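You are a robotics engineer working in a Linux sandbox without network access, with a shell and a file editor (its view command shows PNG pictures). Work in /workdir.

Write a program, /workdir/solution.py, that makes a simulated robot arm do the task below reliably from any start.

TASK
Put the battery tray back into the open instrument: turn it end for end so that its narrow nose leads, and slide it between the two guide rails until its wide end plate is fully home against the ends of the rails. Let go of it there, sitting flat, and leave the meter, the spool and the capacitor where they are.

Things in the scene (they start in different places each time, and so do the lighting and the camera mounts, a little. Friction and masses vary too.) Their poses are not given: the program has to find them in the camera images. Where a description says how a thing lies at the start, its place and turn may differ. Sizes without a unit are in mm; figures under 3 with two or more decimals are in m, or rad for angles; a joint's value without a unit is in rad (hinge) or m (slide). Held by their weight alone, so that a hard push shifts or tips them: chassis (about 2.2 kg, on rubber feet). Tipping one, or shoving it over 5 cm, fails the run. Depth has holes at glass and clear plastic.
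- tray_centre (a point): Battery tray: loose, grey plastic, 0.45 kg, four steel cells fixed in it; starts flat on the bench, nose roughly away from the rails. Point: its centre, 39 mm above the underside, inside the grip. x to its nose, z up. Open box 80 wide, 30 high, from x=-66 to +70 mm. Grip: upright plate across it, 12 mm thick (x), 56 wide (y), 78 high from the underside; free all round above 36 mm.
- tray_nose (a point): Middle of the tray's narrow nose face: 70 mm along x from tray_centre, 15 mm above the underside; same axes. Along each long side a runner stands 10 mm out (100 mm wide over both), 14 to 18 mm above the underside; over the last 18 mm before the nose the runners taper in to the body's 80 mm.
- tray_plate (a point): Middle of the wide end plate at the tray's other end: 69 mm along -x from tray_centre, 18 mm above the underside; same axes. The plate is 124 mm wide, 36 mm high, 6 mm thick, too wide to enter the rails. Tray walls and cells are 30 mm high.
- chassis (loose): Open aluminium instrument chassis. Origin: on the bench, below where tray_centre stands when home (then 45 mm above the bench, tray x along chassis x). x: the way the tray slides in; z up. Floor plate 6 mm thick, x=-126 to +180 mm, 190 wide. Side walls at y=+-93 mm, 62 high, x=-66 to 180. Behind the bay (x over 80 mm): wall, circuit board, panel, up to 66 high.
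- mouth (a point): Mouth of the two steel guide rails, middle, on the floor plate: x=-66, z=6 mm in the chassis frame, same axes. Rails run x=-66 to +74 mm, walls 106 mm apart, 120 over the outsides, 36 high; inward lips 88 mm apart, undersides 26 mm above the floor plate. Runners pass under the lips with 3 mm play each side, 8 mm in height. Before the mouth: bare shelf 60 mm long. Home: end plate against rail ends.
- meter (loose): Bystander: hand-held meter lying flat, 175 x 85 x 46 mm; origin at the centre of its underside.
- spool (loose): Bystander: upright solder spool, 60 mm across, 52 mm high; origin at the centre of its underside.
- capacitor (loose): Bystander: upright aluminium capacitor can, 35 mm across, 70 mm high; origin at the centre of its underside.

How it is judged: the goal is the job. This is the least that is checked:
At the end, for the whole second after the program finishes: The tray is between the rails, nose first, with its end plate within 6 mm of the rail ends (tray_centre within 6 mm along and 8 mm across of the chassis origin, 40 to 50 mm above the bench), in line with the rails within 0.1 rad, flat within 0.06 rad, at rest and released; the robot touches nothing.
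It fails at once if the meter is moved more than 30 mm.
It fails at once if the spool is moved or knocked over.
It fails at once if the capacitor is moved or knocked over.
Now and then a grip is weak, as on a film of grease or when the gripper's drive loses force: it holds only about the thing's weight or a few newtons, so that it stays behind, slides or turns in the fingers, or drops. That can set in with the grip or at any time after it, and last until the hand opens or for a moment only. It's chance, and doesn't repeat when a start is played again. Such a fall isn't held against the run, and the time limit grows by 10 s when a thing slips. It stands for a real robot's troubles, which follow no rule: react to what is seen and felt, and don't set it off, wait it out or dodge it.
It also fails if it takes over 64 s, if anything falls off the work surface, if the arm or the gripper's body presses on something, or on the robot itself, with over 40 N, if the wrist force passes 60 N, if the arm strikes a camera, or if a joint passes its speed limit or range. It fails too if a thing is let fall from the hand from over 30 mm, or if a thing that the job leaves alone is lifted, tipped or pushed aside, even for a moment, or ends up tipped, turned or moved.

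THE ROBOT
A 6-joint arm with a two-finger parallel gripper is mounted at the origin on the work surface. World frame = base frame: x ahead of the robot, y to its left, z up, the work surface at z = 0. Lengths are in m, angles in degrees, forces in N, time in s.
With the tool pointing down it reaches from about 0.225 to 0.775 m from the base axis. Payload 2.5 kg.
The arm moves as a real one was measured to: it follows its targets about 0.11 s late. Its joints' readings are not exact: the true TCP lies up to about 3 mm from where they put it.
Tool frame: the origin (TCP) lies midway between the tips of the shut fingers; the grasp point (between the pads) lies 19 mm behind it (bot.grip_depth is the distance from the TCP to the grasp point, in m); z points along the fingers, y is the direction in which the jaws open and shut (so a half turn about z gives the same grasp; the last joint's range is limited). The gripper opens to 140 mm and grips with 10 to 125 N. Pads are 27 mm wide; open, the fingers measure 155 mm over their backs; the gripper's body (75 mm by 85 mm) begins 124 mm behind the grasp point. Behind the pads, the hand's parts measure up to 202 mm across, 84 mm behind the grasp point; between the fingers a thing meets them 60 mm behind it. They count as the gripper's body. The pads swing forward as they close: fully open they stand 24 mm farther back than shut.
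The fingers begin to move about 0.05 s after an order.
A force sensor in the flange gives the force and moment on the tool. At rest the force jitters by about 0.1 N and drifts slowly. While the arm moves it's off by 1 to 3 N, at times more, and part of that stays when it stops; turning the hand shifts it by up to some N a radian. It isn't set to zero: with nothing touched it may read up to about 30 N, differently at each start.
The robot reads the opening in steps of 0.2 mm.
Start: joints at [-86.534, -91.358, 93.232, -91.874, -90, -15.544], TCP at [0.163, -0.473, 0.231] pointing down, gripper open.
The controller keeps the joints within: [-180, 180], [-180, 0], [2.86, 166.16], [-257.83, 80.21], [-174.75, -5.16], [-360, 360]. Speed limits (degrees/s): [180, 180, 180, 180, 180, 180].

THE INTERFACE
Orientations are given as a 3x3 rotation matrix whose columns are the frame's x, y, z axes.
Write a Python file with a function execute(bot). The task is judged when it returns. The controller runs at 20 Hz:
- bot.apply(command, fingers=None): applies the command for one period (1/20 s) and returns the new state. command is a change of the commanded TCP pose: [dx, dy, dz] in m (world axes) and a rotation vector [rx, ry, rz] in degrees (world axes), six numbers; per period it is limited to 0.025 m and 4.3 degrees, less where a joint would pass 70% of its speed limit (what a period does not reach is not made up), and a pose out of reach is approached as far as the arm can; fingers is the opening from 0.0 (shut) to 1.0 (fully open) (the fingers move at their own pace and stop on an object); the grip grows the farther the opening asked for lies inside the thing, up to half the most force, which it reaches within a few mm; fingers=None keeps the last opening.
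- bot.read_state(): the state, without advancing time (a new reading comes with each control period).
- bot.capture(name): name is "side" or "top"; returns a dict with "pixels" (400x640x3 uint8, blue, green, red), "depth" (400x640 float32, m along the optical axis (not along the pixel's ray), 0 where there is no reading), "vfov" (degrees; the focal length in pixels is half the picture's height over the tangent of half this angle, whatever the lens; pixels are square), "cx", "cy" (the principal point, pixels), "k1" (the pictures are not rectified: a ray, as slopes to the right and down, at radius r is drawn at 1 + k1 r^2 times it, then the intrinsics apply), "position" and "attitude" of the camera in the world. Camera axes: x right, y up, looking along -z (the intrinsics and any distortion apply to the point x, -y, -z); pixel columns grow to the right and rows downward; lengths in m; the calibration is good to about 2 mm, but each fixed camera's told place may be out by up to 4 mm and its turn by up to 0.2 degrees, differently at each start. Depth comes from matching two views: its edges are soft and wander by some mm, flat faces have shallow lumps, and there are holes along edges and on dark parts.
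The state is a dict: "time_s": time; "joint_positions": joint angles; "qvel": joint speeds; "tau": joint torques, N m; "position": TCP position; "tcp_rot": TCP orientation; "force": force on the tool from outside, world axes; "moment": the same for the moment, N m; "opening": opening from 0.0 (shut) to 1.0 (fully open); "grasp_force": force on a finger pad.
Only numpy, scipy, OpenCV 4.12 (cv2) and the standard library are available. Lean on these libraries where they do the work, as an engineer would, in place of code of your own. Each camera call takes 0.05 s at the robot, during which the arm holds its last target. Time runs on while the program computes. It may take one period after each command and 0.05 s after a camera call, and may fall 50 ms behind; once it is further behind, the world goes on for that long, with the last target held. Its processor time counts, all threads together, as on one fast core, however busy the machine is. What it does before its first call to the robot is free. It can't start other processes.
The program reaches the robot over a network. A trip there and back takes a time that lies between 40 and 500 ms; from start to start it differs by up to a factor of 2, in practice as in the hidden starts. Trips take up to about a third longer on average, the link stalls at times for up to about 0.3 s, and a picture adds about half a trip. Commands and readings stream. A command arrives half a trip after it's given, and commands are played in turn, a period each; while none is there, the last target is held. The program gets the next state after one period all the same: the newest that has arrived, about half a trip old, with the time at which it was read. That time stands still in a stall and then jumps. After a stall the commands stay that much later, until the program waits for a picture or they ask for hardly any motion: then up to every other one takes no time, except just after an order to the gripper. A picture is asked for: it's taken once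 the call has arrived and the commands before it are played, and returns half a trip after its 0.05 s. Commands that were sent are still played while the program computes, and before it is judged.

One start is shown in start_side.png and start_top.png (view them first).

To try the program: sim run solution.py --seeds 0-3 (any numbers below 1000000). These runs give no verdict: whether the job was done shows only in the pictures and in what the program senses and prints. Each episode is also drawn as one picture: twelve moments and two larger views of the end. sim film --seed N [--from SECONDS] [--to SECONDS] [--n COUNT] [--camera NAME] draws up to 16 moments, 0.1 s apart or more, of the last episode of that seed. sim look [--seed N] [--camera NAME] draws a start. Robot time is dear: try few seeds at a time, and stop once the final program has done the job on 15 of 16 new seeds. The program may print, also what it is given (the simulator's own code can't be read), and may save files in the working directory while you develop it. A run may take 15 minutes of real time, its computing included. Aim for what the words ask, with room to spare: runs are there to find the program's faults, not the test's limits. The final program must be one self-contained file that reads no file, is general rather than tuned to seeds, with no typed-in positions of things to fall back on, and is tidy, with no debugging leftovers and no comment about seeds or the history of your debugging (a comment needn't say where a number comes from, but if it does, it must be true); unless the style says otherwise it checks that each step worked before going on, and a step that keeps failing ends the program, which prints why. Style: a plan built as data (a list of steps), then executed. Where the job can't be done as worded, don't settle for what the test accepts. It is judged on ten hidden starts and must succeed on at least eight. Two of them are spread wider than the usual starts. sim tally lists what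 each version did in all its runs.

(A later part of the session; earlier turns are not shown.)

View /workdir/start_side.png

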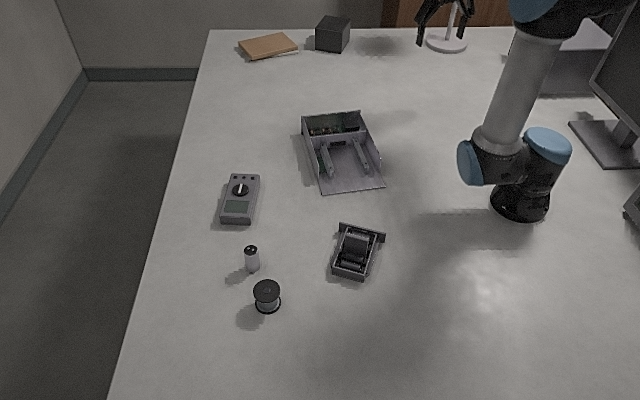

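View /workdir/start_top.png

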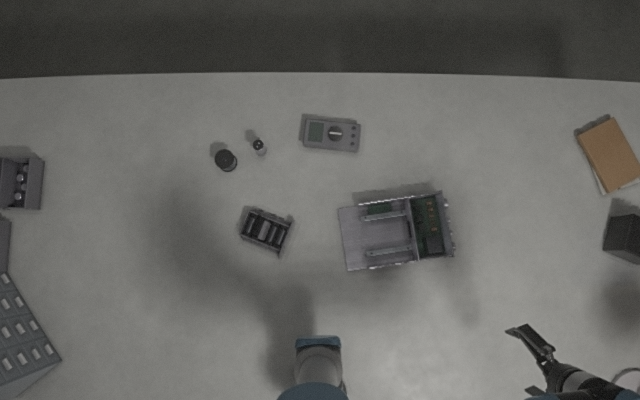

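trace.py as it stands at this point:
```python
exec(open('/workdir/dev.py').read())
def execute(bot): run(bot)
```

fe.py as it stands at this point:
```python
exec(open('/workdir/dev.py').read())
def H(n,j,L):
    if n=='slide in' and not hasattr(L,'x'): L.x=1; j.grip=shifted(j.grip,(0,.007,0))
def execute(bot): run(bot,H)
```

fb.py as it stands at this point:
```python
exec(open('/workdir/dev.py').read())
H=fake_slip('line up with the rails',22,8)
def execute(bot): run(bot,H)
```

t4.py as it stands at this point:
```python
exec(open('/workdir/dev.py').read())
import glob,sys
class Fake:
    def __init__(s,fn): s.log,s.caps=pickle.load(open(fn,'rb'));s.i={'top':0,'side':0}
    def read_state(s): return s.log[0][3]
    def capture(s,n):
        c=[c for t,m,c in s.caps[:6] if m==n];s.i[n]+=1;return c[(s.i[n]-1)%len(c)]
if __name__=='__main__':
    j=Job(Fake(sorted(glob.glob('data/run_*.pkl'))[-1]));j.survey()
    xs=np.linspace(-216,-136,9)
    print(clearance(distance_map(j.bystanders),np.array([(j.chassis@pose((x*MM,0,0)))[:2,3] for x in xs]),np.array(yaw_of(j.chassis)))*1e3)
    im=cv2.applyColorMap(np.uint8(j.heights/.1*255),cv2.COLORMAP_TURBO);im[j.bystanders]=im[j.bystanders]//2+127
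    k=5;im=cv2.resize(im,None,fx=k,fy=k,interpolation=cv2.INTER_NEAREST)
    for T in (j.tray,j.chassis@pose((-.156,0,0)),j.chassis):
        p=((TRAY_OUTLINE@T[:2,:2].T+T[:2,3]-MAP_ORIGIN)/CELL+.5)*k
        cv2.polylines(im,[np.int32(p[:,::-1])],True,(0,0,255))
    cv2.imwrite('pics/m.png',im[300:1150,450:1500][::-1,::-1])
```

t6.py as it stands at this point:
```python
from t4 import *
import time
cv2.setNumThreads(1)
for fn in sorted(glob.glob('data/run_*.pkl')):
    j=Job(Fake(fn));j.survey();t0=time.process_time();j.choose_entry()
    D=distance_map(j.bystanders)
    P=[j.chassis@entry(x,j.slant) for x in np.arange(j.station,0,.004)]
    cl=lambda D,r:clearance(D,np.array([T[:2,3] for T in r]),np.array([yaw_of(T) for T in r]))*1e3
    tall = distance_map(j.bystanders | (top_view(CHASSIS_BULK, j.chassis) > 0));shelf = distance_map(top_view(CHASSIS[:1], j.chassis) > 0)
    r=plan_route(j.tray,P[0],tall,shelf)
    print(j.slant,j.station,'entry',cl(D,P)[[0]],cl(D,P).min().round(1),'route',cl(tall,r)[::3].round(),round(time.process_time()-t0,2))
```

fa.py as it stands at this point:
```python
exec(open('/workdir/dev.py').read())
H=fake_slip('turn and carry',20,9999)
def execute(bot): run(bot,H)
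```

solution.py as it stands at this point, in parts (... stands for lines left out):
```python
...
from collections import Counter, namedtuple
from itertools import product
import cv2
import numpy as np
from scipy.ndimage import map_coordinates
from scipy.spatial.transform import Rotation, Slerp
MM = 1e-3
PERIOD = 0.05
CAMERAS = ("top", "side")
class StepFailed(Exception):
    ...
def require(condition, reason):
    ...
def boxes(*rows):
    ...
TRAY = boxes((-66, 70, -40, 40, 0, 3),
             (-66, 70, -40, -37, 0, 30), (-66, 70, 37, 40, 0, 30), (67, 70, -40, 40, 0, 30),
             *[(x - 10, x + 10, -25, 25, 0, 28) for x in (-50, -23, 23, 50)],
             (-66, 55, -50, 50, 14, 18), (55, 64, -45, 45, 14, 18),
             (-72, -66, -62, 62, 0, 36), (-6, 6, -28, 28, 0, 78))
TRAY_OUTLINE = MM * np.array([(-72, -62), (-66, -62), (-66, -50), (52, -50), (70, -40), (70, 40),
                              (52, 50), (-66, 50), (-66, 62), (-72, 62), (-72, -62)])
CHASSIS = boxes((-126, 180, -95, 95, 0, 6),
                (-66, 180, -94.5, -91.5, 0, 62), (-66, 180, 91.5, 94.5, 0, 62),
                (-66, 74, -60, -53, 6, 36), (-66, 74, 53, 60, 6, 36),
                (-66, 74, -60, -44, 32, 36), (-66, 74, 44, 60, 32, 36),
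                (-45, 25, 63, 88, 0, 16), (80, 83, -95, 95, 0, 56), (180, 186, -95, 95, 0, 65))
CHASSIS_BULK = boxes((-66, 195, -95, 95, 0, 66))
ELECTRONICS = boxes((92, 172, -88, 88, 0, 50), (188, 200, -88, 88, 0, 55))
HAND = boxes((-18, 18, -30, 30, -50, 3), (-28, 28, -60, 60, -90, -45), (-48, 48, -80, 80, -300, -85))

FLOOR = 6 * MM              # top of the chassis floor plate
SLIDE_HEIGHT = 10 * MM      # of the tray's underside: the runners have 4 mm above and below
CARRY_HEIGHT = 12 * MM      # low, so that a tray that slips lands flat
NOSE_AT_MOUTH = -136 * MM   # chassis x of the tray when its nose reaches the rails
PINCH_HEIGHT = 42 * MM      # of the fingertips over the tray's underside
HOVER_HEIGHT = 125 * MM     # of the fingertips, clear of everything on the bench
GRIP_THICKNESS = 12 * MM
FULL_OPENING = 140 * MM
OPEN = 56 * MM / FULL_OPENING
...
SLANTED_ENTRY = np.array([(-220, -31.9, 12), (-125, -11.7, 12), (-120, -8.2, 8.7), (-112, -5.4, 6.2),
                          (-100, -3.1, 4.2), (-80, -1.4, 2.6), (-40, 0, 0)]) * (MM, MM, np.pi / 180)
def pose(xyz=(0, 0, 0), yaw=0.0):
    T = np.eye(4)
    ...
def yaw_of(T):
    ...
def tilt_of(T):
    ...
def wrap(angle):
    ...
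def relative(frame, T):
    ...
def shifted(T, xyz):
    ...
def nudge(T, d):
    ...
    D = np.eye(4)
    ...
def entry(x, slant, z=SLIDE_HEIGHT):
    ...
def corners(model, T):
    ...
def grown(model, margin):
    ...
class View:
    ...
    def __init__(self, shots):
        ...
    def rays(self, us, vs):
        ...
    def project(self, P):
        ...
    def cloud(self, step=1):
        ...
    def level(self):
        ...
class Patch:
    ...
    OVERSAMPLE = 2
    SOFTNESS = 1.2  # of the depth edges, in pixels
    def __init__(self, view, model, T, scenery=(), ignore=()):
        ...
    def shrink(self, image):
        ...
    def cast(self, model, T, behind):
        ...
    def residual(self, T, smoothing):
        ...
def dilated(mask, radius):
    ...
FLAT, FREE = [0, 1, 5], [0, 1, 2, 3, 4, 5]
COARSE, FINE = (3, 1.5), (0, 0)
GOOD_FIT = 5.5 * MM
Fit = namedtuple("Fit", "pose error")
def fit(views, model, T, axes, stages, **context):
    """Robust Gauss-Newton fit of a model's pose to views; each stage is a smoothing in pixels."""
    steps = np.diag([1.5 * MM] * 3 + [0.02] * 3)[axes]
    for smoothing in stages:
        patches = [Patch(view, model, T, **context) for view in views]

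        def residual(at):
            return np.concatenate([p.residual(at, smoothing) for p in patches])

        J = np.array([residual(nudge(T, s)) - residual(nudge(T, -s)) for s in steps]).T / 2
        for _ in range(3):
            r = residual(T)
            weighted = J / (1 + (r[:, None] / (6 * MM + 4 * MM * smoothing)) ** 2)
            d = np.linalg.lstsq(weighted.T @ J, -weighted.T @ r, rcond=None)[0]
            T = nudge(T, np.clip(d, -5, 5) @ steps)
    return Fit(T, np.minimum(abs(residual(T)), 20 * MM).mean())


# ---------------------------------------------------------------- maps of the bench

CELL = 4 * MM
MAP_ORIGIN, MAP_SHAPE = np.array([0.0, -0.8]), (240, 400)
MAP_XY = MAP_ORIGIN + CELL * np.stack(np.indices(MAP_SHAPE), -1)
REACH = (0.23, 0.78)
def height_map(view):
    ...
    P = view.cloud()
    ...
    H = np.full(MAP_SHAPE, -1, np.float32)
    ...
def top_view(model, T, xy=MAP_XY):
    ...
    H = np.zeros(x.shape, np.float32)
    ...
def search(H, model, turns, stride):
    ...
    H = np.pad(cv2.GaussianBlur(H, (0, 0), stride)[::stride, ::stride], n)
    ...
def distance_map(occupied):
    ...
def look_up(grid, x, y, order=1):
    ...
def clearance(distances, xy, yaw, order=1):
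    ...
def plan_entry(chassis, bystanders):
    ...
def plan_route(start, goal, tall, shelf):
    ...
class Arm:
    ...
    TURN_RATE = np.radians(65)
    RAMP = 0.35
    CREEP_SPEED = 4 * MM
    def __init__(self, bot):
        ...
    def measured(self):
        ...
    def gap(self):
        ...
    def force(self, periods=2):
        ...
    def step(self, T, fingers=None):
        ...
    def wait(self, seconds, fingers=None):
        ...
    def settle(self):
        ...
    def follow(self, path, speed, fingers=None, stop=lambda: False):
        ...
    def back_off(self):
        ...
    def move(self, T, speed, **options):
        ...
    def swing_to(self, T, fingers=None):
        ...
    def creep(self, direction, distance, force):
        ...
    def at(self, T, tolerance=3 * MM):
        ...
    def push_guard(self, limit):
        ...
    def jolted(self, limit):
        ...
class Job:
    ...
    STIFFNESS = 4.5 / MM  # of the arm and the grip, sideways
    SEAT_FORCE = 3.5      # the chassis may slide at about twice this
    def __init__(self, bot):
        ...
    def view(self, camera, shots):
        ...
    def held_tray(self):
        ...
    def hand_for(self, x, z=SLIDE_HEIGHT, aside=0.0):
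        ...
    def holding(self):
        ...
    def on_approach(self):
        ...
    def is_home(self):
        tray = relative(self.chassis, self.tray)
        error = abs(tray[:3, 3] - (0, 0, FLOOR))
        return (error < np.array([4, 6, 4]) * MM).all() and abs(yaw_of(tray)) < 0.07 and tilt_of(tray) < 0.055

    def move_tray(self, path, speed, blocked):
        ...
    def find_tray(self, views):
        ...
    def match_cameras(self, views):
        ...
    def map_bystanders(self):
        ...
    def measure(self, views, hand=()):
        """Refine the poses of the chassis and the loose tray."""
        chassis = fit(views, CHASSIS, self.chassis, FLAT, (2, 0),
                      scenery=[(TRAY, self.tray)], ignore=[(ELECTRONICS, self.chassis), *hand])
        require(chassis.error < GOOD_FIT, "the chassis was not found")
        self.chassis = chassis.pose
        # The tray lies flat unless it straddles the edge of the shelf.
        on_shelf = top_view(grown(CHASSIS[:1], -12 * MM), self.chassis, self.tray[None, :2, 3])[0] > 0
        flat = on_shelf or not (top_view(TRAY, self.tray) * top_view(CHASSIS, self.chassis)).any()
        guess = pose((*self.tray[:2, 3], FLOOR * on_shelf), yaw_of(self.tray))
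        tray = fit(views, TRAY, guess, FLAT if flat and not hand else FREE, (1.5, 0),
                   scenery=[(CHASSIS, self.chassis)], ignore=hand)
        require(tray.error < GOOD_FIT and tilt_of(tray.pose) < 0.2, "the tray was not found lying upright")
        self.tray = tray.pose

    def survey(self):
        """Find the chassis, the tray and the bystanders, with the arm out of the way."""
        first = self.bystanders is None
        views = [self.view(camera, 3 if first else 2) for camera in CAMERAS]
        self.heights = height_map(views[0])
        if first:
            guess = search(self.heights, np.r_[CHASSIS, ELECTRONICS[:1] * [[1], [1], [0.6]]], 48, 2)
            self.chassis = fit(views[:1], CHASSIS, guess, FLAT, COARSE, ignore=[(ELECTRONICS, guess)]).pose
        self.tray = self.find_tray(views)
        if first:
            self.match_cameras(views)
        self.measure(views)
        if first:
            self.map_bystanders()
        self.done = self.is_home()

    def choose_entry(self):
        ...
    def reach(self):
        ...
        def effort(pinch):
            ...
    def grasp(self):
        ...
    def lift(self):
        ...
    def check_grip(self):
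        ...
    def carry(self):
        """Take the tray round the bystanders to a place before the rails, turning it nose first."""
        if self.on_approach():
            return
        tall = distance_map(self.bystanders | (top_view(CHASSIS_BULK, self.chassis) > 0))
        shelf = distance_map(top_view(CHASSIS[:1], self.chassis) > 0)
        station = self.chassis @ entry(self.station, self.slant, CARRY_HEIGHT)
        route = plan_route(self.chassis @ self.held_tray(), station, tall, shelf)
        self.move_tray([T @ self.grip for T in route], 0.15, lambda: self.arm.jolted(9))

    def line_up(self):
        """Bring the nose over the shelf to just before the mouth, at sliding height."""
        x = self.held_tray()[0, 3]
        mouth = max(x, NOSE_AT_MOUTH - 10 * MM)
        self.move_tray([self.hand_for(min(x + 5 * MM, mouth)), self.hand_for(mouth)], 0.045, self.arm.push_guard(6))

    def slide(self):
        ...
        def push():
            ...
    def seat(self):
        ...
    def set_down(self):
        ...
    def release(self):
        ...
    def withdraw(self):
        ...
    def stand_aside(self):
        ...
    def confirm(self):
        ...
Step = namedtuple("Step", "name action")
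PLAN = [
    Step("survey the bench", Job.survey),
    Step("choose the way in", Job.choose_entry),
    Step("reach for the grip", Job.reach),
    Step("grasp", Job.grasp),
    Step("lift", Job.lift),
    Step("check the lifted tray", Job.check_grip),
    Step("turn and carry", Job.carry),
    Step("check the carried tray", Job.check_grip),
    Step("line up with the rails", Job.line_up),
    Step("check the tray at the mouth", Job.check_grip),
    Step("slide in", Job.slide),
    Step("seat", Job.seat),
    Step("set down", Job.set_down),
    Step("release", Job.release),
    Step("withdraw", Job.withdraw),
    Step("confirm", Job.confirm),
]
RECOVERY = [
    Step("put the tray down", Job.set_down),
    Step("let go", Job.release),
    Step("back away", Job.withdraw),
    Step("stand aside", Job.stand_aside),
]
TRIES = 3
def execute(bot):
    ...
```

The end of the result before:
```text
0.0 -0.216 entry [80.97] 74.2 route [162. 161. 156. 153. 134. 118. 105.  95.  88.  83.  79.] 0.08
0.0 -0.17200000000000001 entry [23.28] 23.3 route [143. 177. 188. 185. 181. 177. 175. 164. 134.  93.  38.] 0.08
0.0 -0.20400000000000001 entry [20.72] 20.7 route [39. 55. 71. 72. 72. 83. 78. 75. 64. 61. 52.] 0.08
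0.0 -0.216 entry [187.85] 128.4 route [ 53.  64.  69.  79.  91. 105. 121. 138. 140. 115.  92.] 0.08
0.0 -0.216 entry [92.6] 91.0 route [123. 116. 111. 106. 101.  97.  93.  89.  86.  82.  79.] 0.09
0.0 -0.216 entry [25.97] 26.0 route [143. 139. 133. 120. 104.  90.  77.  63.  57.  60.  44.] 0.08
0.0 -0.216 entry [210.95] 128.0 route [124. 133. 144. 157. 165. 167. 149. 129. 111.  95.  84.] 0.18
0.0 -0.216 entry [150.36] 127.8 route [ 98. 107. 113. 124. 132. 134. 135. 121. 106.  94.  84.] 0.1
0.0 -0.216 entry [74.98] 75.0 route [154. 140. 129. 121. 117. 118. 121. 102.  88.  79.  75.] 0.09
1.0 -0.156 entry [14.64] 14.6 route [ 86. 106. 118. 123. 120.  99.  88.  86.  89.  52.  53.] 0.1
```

```bash
cd /workdir; sed -i 's/chassis = fit(views, CHASSIS, self.chassis, FLAT, (2, 0),/chassis = fit(views, CHASSIS, self.chassis, FLAT, COARSE + FINE[:1],/' solution.py
sim run trace.py --seeds 19; sim run fe.py --seeds 20; sed -i "s/rails',22,8/rails',4,8/" fb.py; sim run fb.py --seeds 21
```

```text
seed 19: ran (33.13 s, 0.51 s of it while the program computed)
  peaks (forces smoothed over 0.04 s; joint_speed as a share of its limit): {'wrist_N': 9.27, 'joint_speed': 0.32}
  printed:
      2.0 survey     e [3.0, 2.5] C [ 630.4 -226.2 -105.2] rel [-452.4 -207.2    0.     0.     0.  -178.2]
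      2.0 choose_entry
      6.7 reach      dFmax [-2.4 -2.9 -1.9] end [-0.5 -1.5 -0.3] gap 55.9 gfmin 0
      7.9 grasp      dFmax [0.9 0.3 2.8] end [ 0.6 -0.1  2.5] gap 10.1 gfmin 0
      8.8 lift       dFmax [-1.2  0.9 -7.2] end [-0.9  0.1 -7.2] gap 10.1 gfmin 61
      9.5 check_grip e [2.1] off [ 1.6 -0.3  0.  -1.3 -0.2 -0.3]
     13.5 carry      dFmax [3.2 4.2 1.4] end [2.  2.2 0.3] gap 10.1 gfmin 61 jolt 3.4
     14.1 check_grip e [2.7] off [-0.6  2.1 -0.3 -0.9 -0.3  0.3]
     15.0 line_up    dFmax [0.9 0.6 0.6] end [-0.4  0.4 -0.4] gap 10.1 gfmin 61
     15.5 check_grip e [2.4] off [-0.8  1.5 -0.8 -0.5 -0.6  1.2]
     23.8 slide      dFmax [ 1.3 -1.2  1.3] end [0.8 0.3 0.6] gap 10.1 gfmin 61 at [-7.  0. 10.]
     27.8 seat       dFmax [-7.7  1.2 -1.1] end [-4.2 -0.2  0.2] gap 10.1 gfmin 61 at [ 2.8  0.  10. ]
     29.4 set_down   dFmax [-2.3 -2.4  9.7] end [-2.2 -2.2  9.3] gap 10.1 gfmin 61 at [2.8 0.  5.4]
     29.8 release    dFmax [ 6.7  2.6 -6.3] end [ 6.3  2.3 -5.4] gap 54.4 gfmin 0
     31.1 withdraw   dFmax [-1.1  0.9 -2.3] end [-0.7  0.1 -1.1] gap 55.9 gfmin 0
     31.8 confirm    e [3.9, 3.7] C [ 629.7 -227.8 -105.3] rel [-1.   2.   6.2  1.   0.   1.2]
    The tray is home: seen -1.0 mm along and +2.0 mm across the rails.
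seed 19 drawn, picture: /workdir/pics/film_17_19.png
1 run
seed 20: ran (49.44 s, 0.83 s of it while the program computed)
  peaks (forces smoothed over 0.04 s; joint_speed as a share of its limit): {'wrist_N': 14.98, 'joint_speed': 0.39}
  printed:
      2.0 survey     e [2.7, 2.6] C [ 458.8 -138.5  -89.3] rel [-335.2   90.2    0.     0.     0.  -163.7]
      2.0 choose_entry
      6.5 reach      dFmax [ 9.1 -6.8  2.1] end [ 8.2 -6.   0.7] gap 55.9 gfmin 0
      7.7 grasp      dFmax [-1.9 -0.9  5. ] end [-0.2 -0.5  2.5] gap 10.1 gfmin 0
      8.6 lift       dFmax [ 0.9  1.3 -8.3] end [ 0.4  1.  -7.6] gap 10.1 gfmin 61
      9.2 check_grip e [2.5] off [-0.5 -0.2  0.4  1.6 -0.5 -0.7]
     12.7 carry      dFmax [ 6.8 15.3  1.2] end [-0.6 14.8  0.2] gap 10.1 gfmin 61 jolt 5.6
     13.4 check_grip e [2.2] off [-0.6  0.3 -1.2 -1.2  1.6 -0.5]
     15.7 line_up    dFmax [-1.1  1.2  0.9] end [-0.3 -0.1  0.4] gap 10.1 gfmin 61
     16.3 check_grip e [2.5] off [ 1.2  0.1  0.1 -0.4 -0.8 -2.2]
     19.5 slide      dFmax [-10.3   2.    2.3] end [ 0.   0.1 -0.2] gap 10.1 gfmin 61 at [-129.8    0.    10. ]
    19.5 s: 'slide in' failed: the tray is blocked
     21.1 set_down   dFmax [-1.8 -4.2 19.2] end [-1.8 -4.2 18.7] gap 10.1 gfmin 61 at [-129.8    0.     5.6]
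     21.5 release    dFmax [  2.4   3.8 -14.7] end [  1.9   3.8 -13.9] gap 51.3 gfmin 0
     22.9 withdraw   dFmax [ 1.1  2.  -1.6] end [ 1.1  1.1 -0.8] gap 55.9 gfmin 0
     25.0 stand_aside dFmax [-2.8 -2.3  1.2] end [-1.  -0.5  0.2] gap 55.9 gfmin 0
     26.4 survey     e [3.7, 3.0] C [ 458.6 -145.4  -89.3] rel [-136.4    8.2    4.4    0.2   -4.2   -0.8]
     26.4 choose_entry
     30.3 reach      dFmax [2.4 2.2 1.5] end [-0.  -0.   0.2] gap 55.9 gfmin 0
     31.5 grasp      dFmax [-1.7 -2.2  3.9] end [-1.2 -1.7  3.4] gap 10.3 gfmin 0
     32.4 lift       dFmax [ 2.5  2.3 -8.9] end [ 1.2  1.9 -8.8] gap 10.3 gfmin 61
     33.0 check_grip e [2.4] off [ 0.8 -0.7 -1.2 -0.3  1.1 -1.4]
     33.0 carry     
     33.0 check_grip
     33.8 line_up    dFmax [1.4 0.4 1.1] end [1.2 0.1 0.9] gap 10.3 gfmin 61
     34.4 check_grip e [2.4] off [ 0.3  0.1 -0.6 -0.2  0.7 -1.5]
     40.0 slide      dFmax [-2.5 -1.2 -1.1] end [-1.7 -0.2 -0.1] gap 10.3 gfmin 61 at [-7.  0. 10.]
     43.8 seat       dFmax [-8.9  1.8 -2.4] end [-2.2  0.6 -0.9] gap 10.1 gfmin 61 at [ 1.9 -0.  10. ]
     45.6 set_down   dFmax [-5.4 -5.5 16.9] end [-5.4 -5.4 16.9] gap 10.3 gfmin 61 at [ 1.9 -0.   4.6]
     46.0 release    dFmax [  9.3   5.3 -11.9] end [  8.3   5.2 -11.3] gap 51.3 gfmin 0
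     47.4 withdraw   dFmax [-1.1 -1.  -1.1] end [ 0.   0.1 -0.4] gap 55.9 gfmin 0
     48.1 confirm    e [3.5, 3.3] C [ 458.4 -145.8  -89. ] rel [ 1.2  0.2  6.  -1.1 -1.   0.9]
    The tray is home: seen +1.2 mm along and +0.2 mm across the rails.
seed 20 drawn, picture: /workdir/pics/film_18_20.png
1 run
seed 21: ran (50.19 s, 0.68 s of it while the program computed)
  peaks (forces smoothed over 0.04 s; joint_speed as a share of its limit): {'wrist_N': 13.94, 'joint_speed': 0.5}
  printed:
      2.3 survey     e [3.0, 2.6] C [ 532.3 -297.1 -103.7] rel [-629.5 -176.6    0.     0.     0.  -144.8]
      2.3 choose_entry
      7.3 reach      dFmax [ 3.3  2.6 -1.3] end [ 2.1  1.2 -0.1] gap 55.9 gfmin 0
      8.6 grasp      dFmax [ 1.5 -0.9  2.8] end [ 1.2 -0.5  2.8] gap 10.1 gfmin 0
      9.6 lift       dFmax [-1.9  1.3 -7.8] end [-1.  -0.4 -6.6] gap 10.1 gfmin 61
     10.3 check_grip e [2.1] off [ 0.4 -0.3 -0.5  0.2 -1.6 -1.1]
     14.1 carry      dFmax [-4.4 -1.9 -1.6] end [-3.3 -1.2 -0.4] gap 10.1 gfmin 61 jolt 2.5
     14.8 check_grip e [2.3] off [-0.7 -2.8 -0.2 -0.6 -0.2 -0.7]
     16.7 line_up    dFmax [-2.4  1.2  9.7] end [ 0.5 -0.7  0.3] gap 9.5 gfmin 0
    16.7 s: 'line up with the rails' failed: the tray met something
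     17.9 set_down   dFmax [-1.  -4.7 17.5] end [-1.  -4.6 17.5] gap 9.5 gfmin 62 at [-216.8   -2.4    9.4]
     18.4 release    dFmax [  1.1   4.9 -13.1] end [  1.1   4.9 -12.9] gap 54.1 gfmin 0
     19.7 withdraw   dFmax [-0.9  1.1 -1.5] end [-0.1  0.5 -0.2] gap 55.9 gfmin 0
     21.9 stand_aside dFmax [-2.9 -2.7  1.2] end [ 0.1 -0.6  0.4] gap 55.9 gfmin 0
     23.6 survey     e [3.1, 2.5] C [ 531.9 -297.3 -103.7] rel [-217.1   -4.3    0.     0.     0.    -0.9]
     23.6 choose_entry
     27.6 reach      dFmax [-2.   1.9  1.4] end [ 0.3 -0.1 -0.4] gap 55.9 gfmin 0
     28.9 grasp      dFmax [ 0.8 -0.4  3.2] end [ 0.8 -0.2  3.1] gap 10.1 gfmin 0
     29.8 lift       dFmax [-1.4  1.5 -7.8] end [-1.   0.9 -7.6] gap 10.1 gfmin 61
     30.5 check_grip e [2.6] off [-1.3  0.9 -0.6  0.3  0.1 -0.8]
     31.4 carry      dFmax [-0.6 -0.7  0.9] end [-0.4 -0.7 -0.1] gap 10.1 gfmin 61 jolt 1.2
     32.1 check_grip e [2.3] off [-0.9  0.2 -1.1 -1.7  0.4 -0.5]
     34.4 line_up    dFmax [1.3 1.3 1.4] end [ 0.8  0.4 -0. ] gap 10.1 gfmin 61
     35.1 check_grip e [2.9] off [-0.1  1.   1.8  0.5 -1.7 -0.1]
     41.0 slide      dFmax [-1.4  1.9  1.2] end [-0.5  0.5  0.5] gap 10.1 gfmin 61 at [-7.  0. 10.]
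     45.1 seat       dFmax [-10.1  -0.7  -2.6] end [-2.4 -0.4 -1.1] gap 10.1 gfmin 61 at [ 2.7 -0.  10. ]
     46.2 set_down   dFmax [-4.2 -4.9 16. ] end [-3.7 -3.9 15.4] gap 10.1 gfmin 61 at [ 2.7 -0.   7.8]
     46.6 release    dFmax [  6.4   4.8 -11.1] end [  6.1   4.6 -10.3] gap 54.4 gfmin 0
     48.0 withdraw   dFmax [ 1.1  1.  -0.9] end [0.6 0.4 0.2] gap 55.9 gfmin 0
     48.7 confirm    e [3.8, 3.3] C [ 533.5 -295.9 -104.4] rel [ 0.4 -3.1  6.5 -0.1  1.   2.4]
    The tray is home: seen +0.4 mm along and -3.1 mm across the rails.
seed 21 drawn, picture: /workdir/pics/film_19_21.png
1 run
```

```bash
cd /workdir; python3 - <<'E'
s=open('solution.py').read()
def rep(a,b):
    global s
    assert s.count(a)==1,a
    s=s.replace(a,b)
def between(a,b,new):
    global s
    i=s.index(a);k=s.index(b,i);s=s[:i]+new+s[k:]
between('        route = plan_route(self.chassis @ self.held_tray()','    def line_up','''        for _ in range(3):
            route = [T @ self.grip for T in plan_route(self.chassis @ self.held_tray(), station, tall, shelf)]
            hanging = arm.force(4)[2]

            def lighter():
                return arm.force(4)[2] - hanging > 3

            if arm.follow(route, 0.15, stop=lambda: lighter() or arm.jolted(12) or not self.holding()):
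                return
            require(self.holding(), "the grip on the tray was lost")
            self.check_grip()  # the force is noisy in motion: let the camera tell whether the tray slipped
        raise StepFailed("the tray keeps being stopped on its way")

''')
rep('''        if self.on_approach():
            return
        tall''','''        if self.on_approach():
            return
        arm = self.arm
        tall''')
rep("np.array([4, 6, 4])","np.array([3, 6, 4])")
rep('''ELECTRONICS = boxes((92, 172, -88, 88, 0, 50), (188, 200, -88, 88, 0, 55))
''','''# Parts of unknown shape: masked out of the fits, and taken at a mean height in the search.
ELECTRONICS = boxes((92, 172, -88, 88, 0, 50), (188, 200, -88, 88, 0, 55))
CHASSIS_ROUGH = np.r_[CHASSIS, boxes((92, 172, -88, 88, 0, 30))]
''')
rep("np.r_[CHASSIS, ELECTRONICS[:1] * [[1], [1], [0.6]]]","CHASSIS_ROUGH")
open('solution.py','w').write(s)
E
cat > t7.py <<'E'
from t4 import *
f0=S['fit'];E=[]
def f1(*a,**k):
    r=f0(*a,**k);E.append(round(float(r.error)*1e3,2));return r
S['fit']=f1
for fn in sorted(glob.glob('data/run_*.pkl')):
    E.clear();j=Job(Fake(fn));j.survey();print(E)
E
OMP_NUM_THREADS=1 python3 t7.py
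printf "exec(open('/workdir/dev.py').read())\nS['PLAN'][:]=[s._replace(action=(lambda a:(lambda j:a(j) if hasattr(j,'x') else setattr(j,'x',1)))(s.action)) if s.name=='seat' else s for s in S['PLAN']]\ndef execute(bot): run(bot)\n" > fd.py
sed -i "s/'turn and carry',20,9999/'turn and carry',12,9999/" fa.py
sim run fd.py --seeds 22; sim run fa.py --seeds 23
```

```text
[1.58, 3.3, 4.39, 2.24, 2.23, 3.32, 2.76, 2.84, 2.62]
[2.04, 3.18, 4.11, 2.69, 2.2, 3.55, 2.39, 3.05, 2.34]
[1.95, 2.47, 3.69, 2.48, 2.52, 3.33, 2.37, 2.95, 2.48]
[1.98, 3.56, 4.45, 2.43, 2.28, 3.05, 2.86, 2.79, 2.72]
[2.19, 2.86, 4.77, 2.44, 2.5, 3.21, 2.74, 2.84, 2.77]
[1.62, 2.38, 4.29, 2.45, 2.48, 2.66, 2.2, 2.56, 2.33]
[1.73, 2.63, 4.03, 2.26, 2.0, 3.56, 2.32, 2.92, 2.27]
[2.11, 2.98, 4.37, 2.39, 2.08, 3.09, 2.67, 2.73, 2.43]
[2.21, 2.73, 4.31, 2.64, 2.51, 2.89, 2.32, 2.89, 2.4]
[1.74, 2.62, 4.52, 2.28, 2.59, 3.61, 2.45, 2.97, 2.54]
[1.74, 2.62, 4.52, 2.28, 2.59, 3.61, 2.45, 2.97, 2.54]
[1.73, 2.71, 4.42, 2.2, 2.51, 3.24, 2.63, 2.7, 2.59]
[1.79, 2.69, 4.1, 2.5, 2.31, 3.41, 2.52, 2.99, 2.56]
seed 22: ran (52.79 s, 0.97 s of it while the program computed)
  peaks (forces smoothed over 0.04 s; joint_speed as a share of its limit): {'wrist_N': 14.72, 'joint_speed': 0.46}
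  printed:
      2.7 survey     e [2.8, 2.2] C [ 581.8 -249.4  -84.8] rel [-622.4  -49.2    0.     0.     0.  -149.7]
      2.7 choose_entry
      8.1 reach      dFmax [-4.4 -2.9  1.4] end [-3.2 -0.3  0.6] gap 55.9 gfmin 0
      9.4 grasp      dFmax [-1.5 -1.   5. ] end [-0.1  0.2  2.6] gap 10.1 gfmin 0
     10.4 lift       dFmax [ 1.1  1.2 -7.9] end [ 0.9  0.7 -7.8] gap 10.1 gfmin 61
     11.3 check_grip e [1.9] off [-0.9 -1.2 -0.7 -2.8 -1.1 -0.4]
     15.0 carry      dFmax [4.5 2.8 1.3] end [4.2 1.8 0.6] gap 10.1 gfmin 61 jolt 3.2
     15.8 check_grip e [2.4] off [ 2.3 -8.4 -0.3 -0.2  0.8  0.6]
     18.1 line_up    dFmax [-1.8  1.2 -1. ] end [-1.   0.1 -0.2] gap 10.1 gfmin 61
     18.9 check_grip e [2.5] off [ 1.7 -8.7  0.5 -0.3  0.2 -1.5]
     24.8 slide      dFmax [ 1.1  1.1 -1. ] end [ 0.1 -0.1  0. ] gap 10.1 gfmin 61 at [-7. -0. 10.]
     24.8 <lambda>  
     26.3 set_down   dFmax [-2.2 -2.4 15.6] end [-2.2 -2.1 15.6] gap 10.1 gfmin 61 at [-7. -0.  6.]
     26.8 release    dFmax [  3.1   2.9 -10.8] end [  2.    2.1 -10.6] gap 55.6 gfmin 0
     28.2 withdraw   dFmax [ 1.5  0.8 -1.9] end [ 0.3  0.1 -0.2] gap 55.9 gfmin 0
     29.1 confirm    e [3.8, 3.3] C [ 582.5 -249.   -85.1] rel [-5.9 -1.2  6.2 -2.1 -0.6  0.9]
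    28.2 s: 'confirm' failed: the tray is not seen at home
     29.1 set_down  
     29.1 release   
     29.8 withdraw   dFmax [ 0.7  0.2 -0.4] end [ 0.3  0.  -0.1] gap 55.9 gfmin 0
     31.7 stand_aside dFmax [-1.8  2.2 -1.1] end [ 0.2  0.4 -0.3] gap 55.9 gfmin 0
     33.7 survey     e [3.2, 3.3] C [ 581.7 -249.1  -84.9] rel [-6.4  1.   6.   0.   0.   0.9]
     33.7 choose_entry
     37.5 reach      dFmax [-1.9 -2.3 -1.3] end [ 0.2 -0.4  0.3] gap 55.9 gfmin 0
     38.8 grasp      dFmax [-6.3 -1.5  7.4] end [-0.  -0.6  2.3] gap 10.1 gfmin 0
     39.6 lift       dFmax [ 0.8  1.5 -7.4] end [-0.1  0.5 -6.7] gap 10.1 gfmin 61
     40.5 check_grip e [3.1] off [ 1.6 -1.5 -0.1 -2.8  0.1  2.2]
     40.5 carry     
     40.5 check_grip
     41.2 line_up    dFmax [-0.7  0.4 -0.7] end [-0.4  0.1 -0.3] gap 10.1 gfmin 61
     42.0 check_grip e [3.3] off [ 2.5 -0.7  0.7 -1.9 -0.9  1.5]
     43.4 slide      dFmax [ 1.   0.7 -0.6] end [0.8 0.4 0. ] gap 10.1 gfmin 61 at [-7.  0. 10.]
     47.1 <lambda>   dFmax [-9.1  1.4  0.8] end [-3.9  0.3  0.6] gap 10.1 gfmin 61
     48.6 set_down   dFmax [-4.8 -4.8 15.8] end [-4.8 -4.8 15.8] gap 10.1 gfmin 61 at [1.1 0.  6.2]
     49.1 release    dFmax [  8.1   4.4 -11.3] end [  8.    4.4 -11.2] gap 55.6 gfmin 0
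     50.5 withdraw   dFmax [ 1.1  1.  -1.6] end [ 0.1  0.2 -1.4] gap 55.9 gfmin 0
     51.3 confirm    e [3.7, 3.1] C [ 582.9 -248.7  -85.1] rel [ 0.7 -1.   7.1 -1.5 -1.3  1.4]
    The tray is home: seen +0.7 mm along and -1.0 mm across the rails.
seed 22 drawn, picture: /workdir/pics/film_20_22.png
1 run
seed 23: ran (50.52 s, 0.72 s of it while the program computed)
  peaks (forces smoothed over 0.04 s; joint_speed as a share of its limit): {'wrist_N': 11.49, 'joint_speed': 0.53}
  printed:
      2.1 survey     e [2.9, 2.2] C [ 605.6 -141.8 -103.4] rel [-344.5  -88.1    0.     0.     0.  -145.8]
      2.1 choose_entry
      6.8 reach      dFmax [10.6 -4.2  1.6] end [10.6 -3.5 -0.5] gap 55.9 gfmin 0
      8.2 grasp      dFmax [-0.6 -1.1  3.4] end [-0.2 -0.6  3. ] gap 10.1 gfmin 0
      9.4 lift       dFmax [-0.8  1.2 -7.1] end [-0.6  0.4 -6.7] gap 10.1 gfmin 61
     10.1 check_grip e [2.1] off [-2.4  0.5  0.4  1.   0.2 -1.1]
     12.3 carry      dFmax [-4.6  4.2  4.6] end [-4.4  4.2  4.4] gap 10.1 gfmin 0 jolt 7.2 e [2.1] C [ 605.6 -141.8 -103.4] rel [-344.5  -88.1    0.     0.     0.  -145.8]
    11.7 s: 'turn and carry' failed: the tray has slipped in the fingers
     15.8 set_down   dFmax [ 1.2 -2.1  4. ] end [-0.  -2.1  4. ] gap 10.1 gfmin 1 at [-284.1 -122.9   -0. ]
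     16.2 release    dFmax [ 0.6  1.8 -4.8] end [ 0.2  1.6 -4.5] gap 55.8 gfmin 0
     17.6 withdraw   dFmax [ 0.9 -1.  -1.5] end [-0.5  0.1 -0.3] gap 55.9 gfmin 0
     20.2 stand_aside dFmax [ 2.4 -2.8 -1.5] end [ 1.  -1.1 -0.4] gap 55.9 gfmin 0
     21.8 survey     e [2.9, 2.8] C [ 605.3 -141.4 -103.1] rel [-286.6 -122.4    0.     0.     0.  -111.4]
     21.8 choose_entry
     26.3 reach      dFmax [2.6 2.9 2.4] end [ 0.5 -0.4  0.2] gap 55.9 gfmin 0
     27.5 grasp      dFmax [-2.4 -5.9  9.1] end [0.1 0.2 2.6] gap 10.1 gfmin 0
     28.4 lift       dFmax [-0.7  1.6 -7.1] end [-0.5  1.4 -6.6] gap 10.1 gfmin 61
     29.1 check_grip e [2.3] off [-0.4  1.9 -0.5 -0.2  0.2 -1. ]
     31.8 carry      dFmax [-11.4  -8.    0.9] end [-10.4  -7.4  -0. ] gap 10.1 gfmin 61 jolt 5.5
     32.5 check_grip e [2.6] off [ 3.4 -4.6 -0.4  0.8 -0.  -0.4]
     34.6 line_up    dFmax [-1.4  0.9  1.1] end [-0.4 -0.3  0.9] gap 10.1 gfmin 61
     35.3 check_grip e [2.4] off [ 2.6 -4.4 -1.2  0.7 -0.4  0.2]
     41.3 slide      dFmax [-1.7  1.6 -1.7] end [-0.2  0.5  0.2] gap 10.1 gfmin 61 at [-7. -0. 10.]
     44.8 seat       dFmax [-8.   1.3 -2.2] end [-3.  -0.8 -0.5] gap 10.1 gfmin 61 at [ 0.9  0.  10. ]
     46.6 set_down   dFmax [-3.2 -3.9 12.5] end [-2.9 -3.6 12.5] gap 10.1 gfmin 61 at [0.9 0.  4.8]
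     47.0 release    dFmax [ 6.4  3.9 -8.9] end [ 6.1  3.9 -8.9] gap 55.6 gfmin 0
     48.4 withdraw   dFmax [-1.   1.4 -1. ] end [ 0.7  0.5 -0.2] gap 55.9 gfmin 0
     49.1 confirm    e [3.1, 3.0] C [ 606.  -141.9 -103.6] rel [-0.2  0.4  4.5 -0.7 -0.9 -0.4]
    The tray is home: seen -0.2 mm along and +0.4 mm across the rails.
seed 23 drawn, picture: /workdir/pics/film_21_23.png
1 run
```

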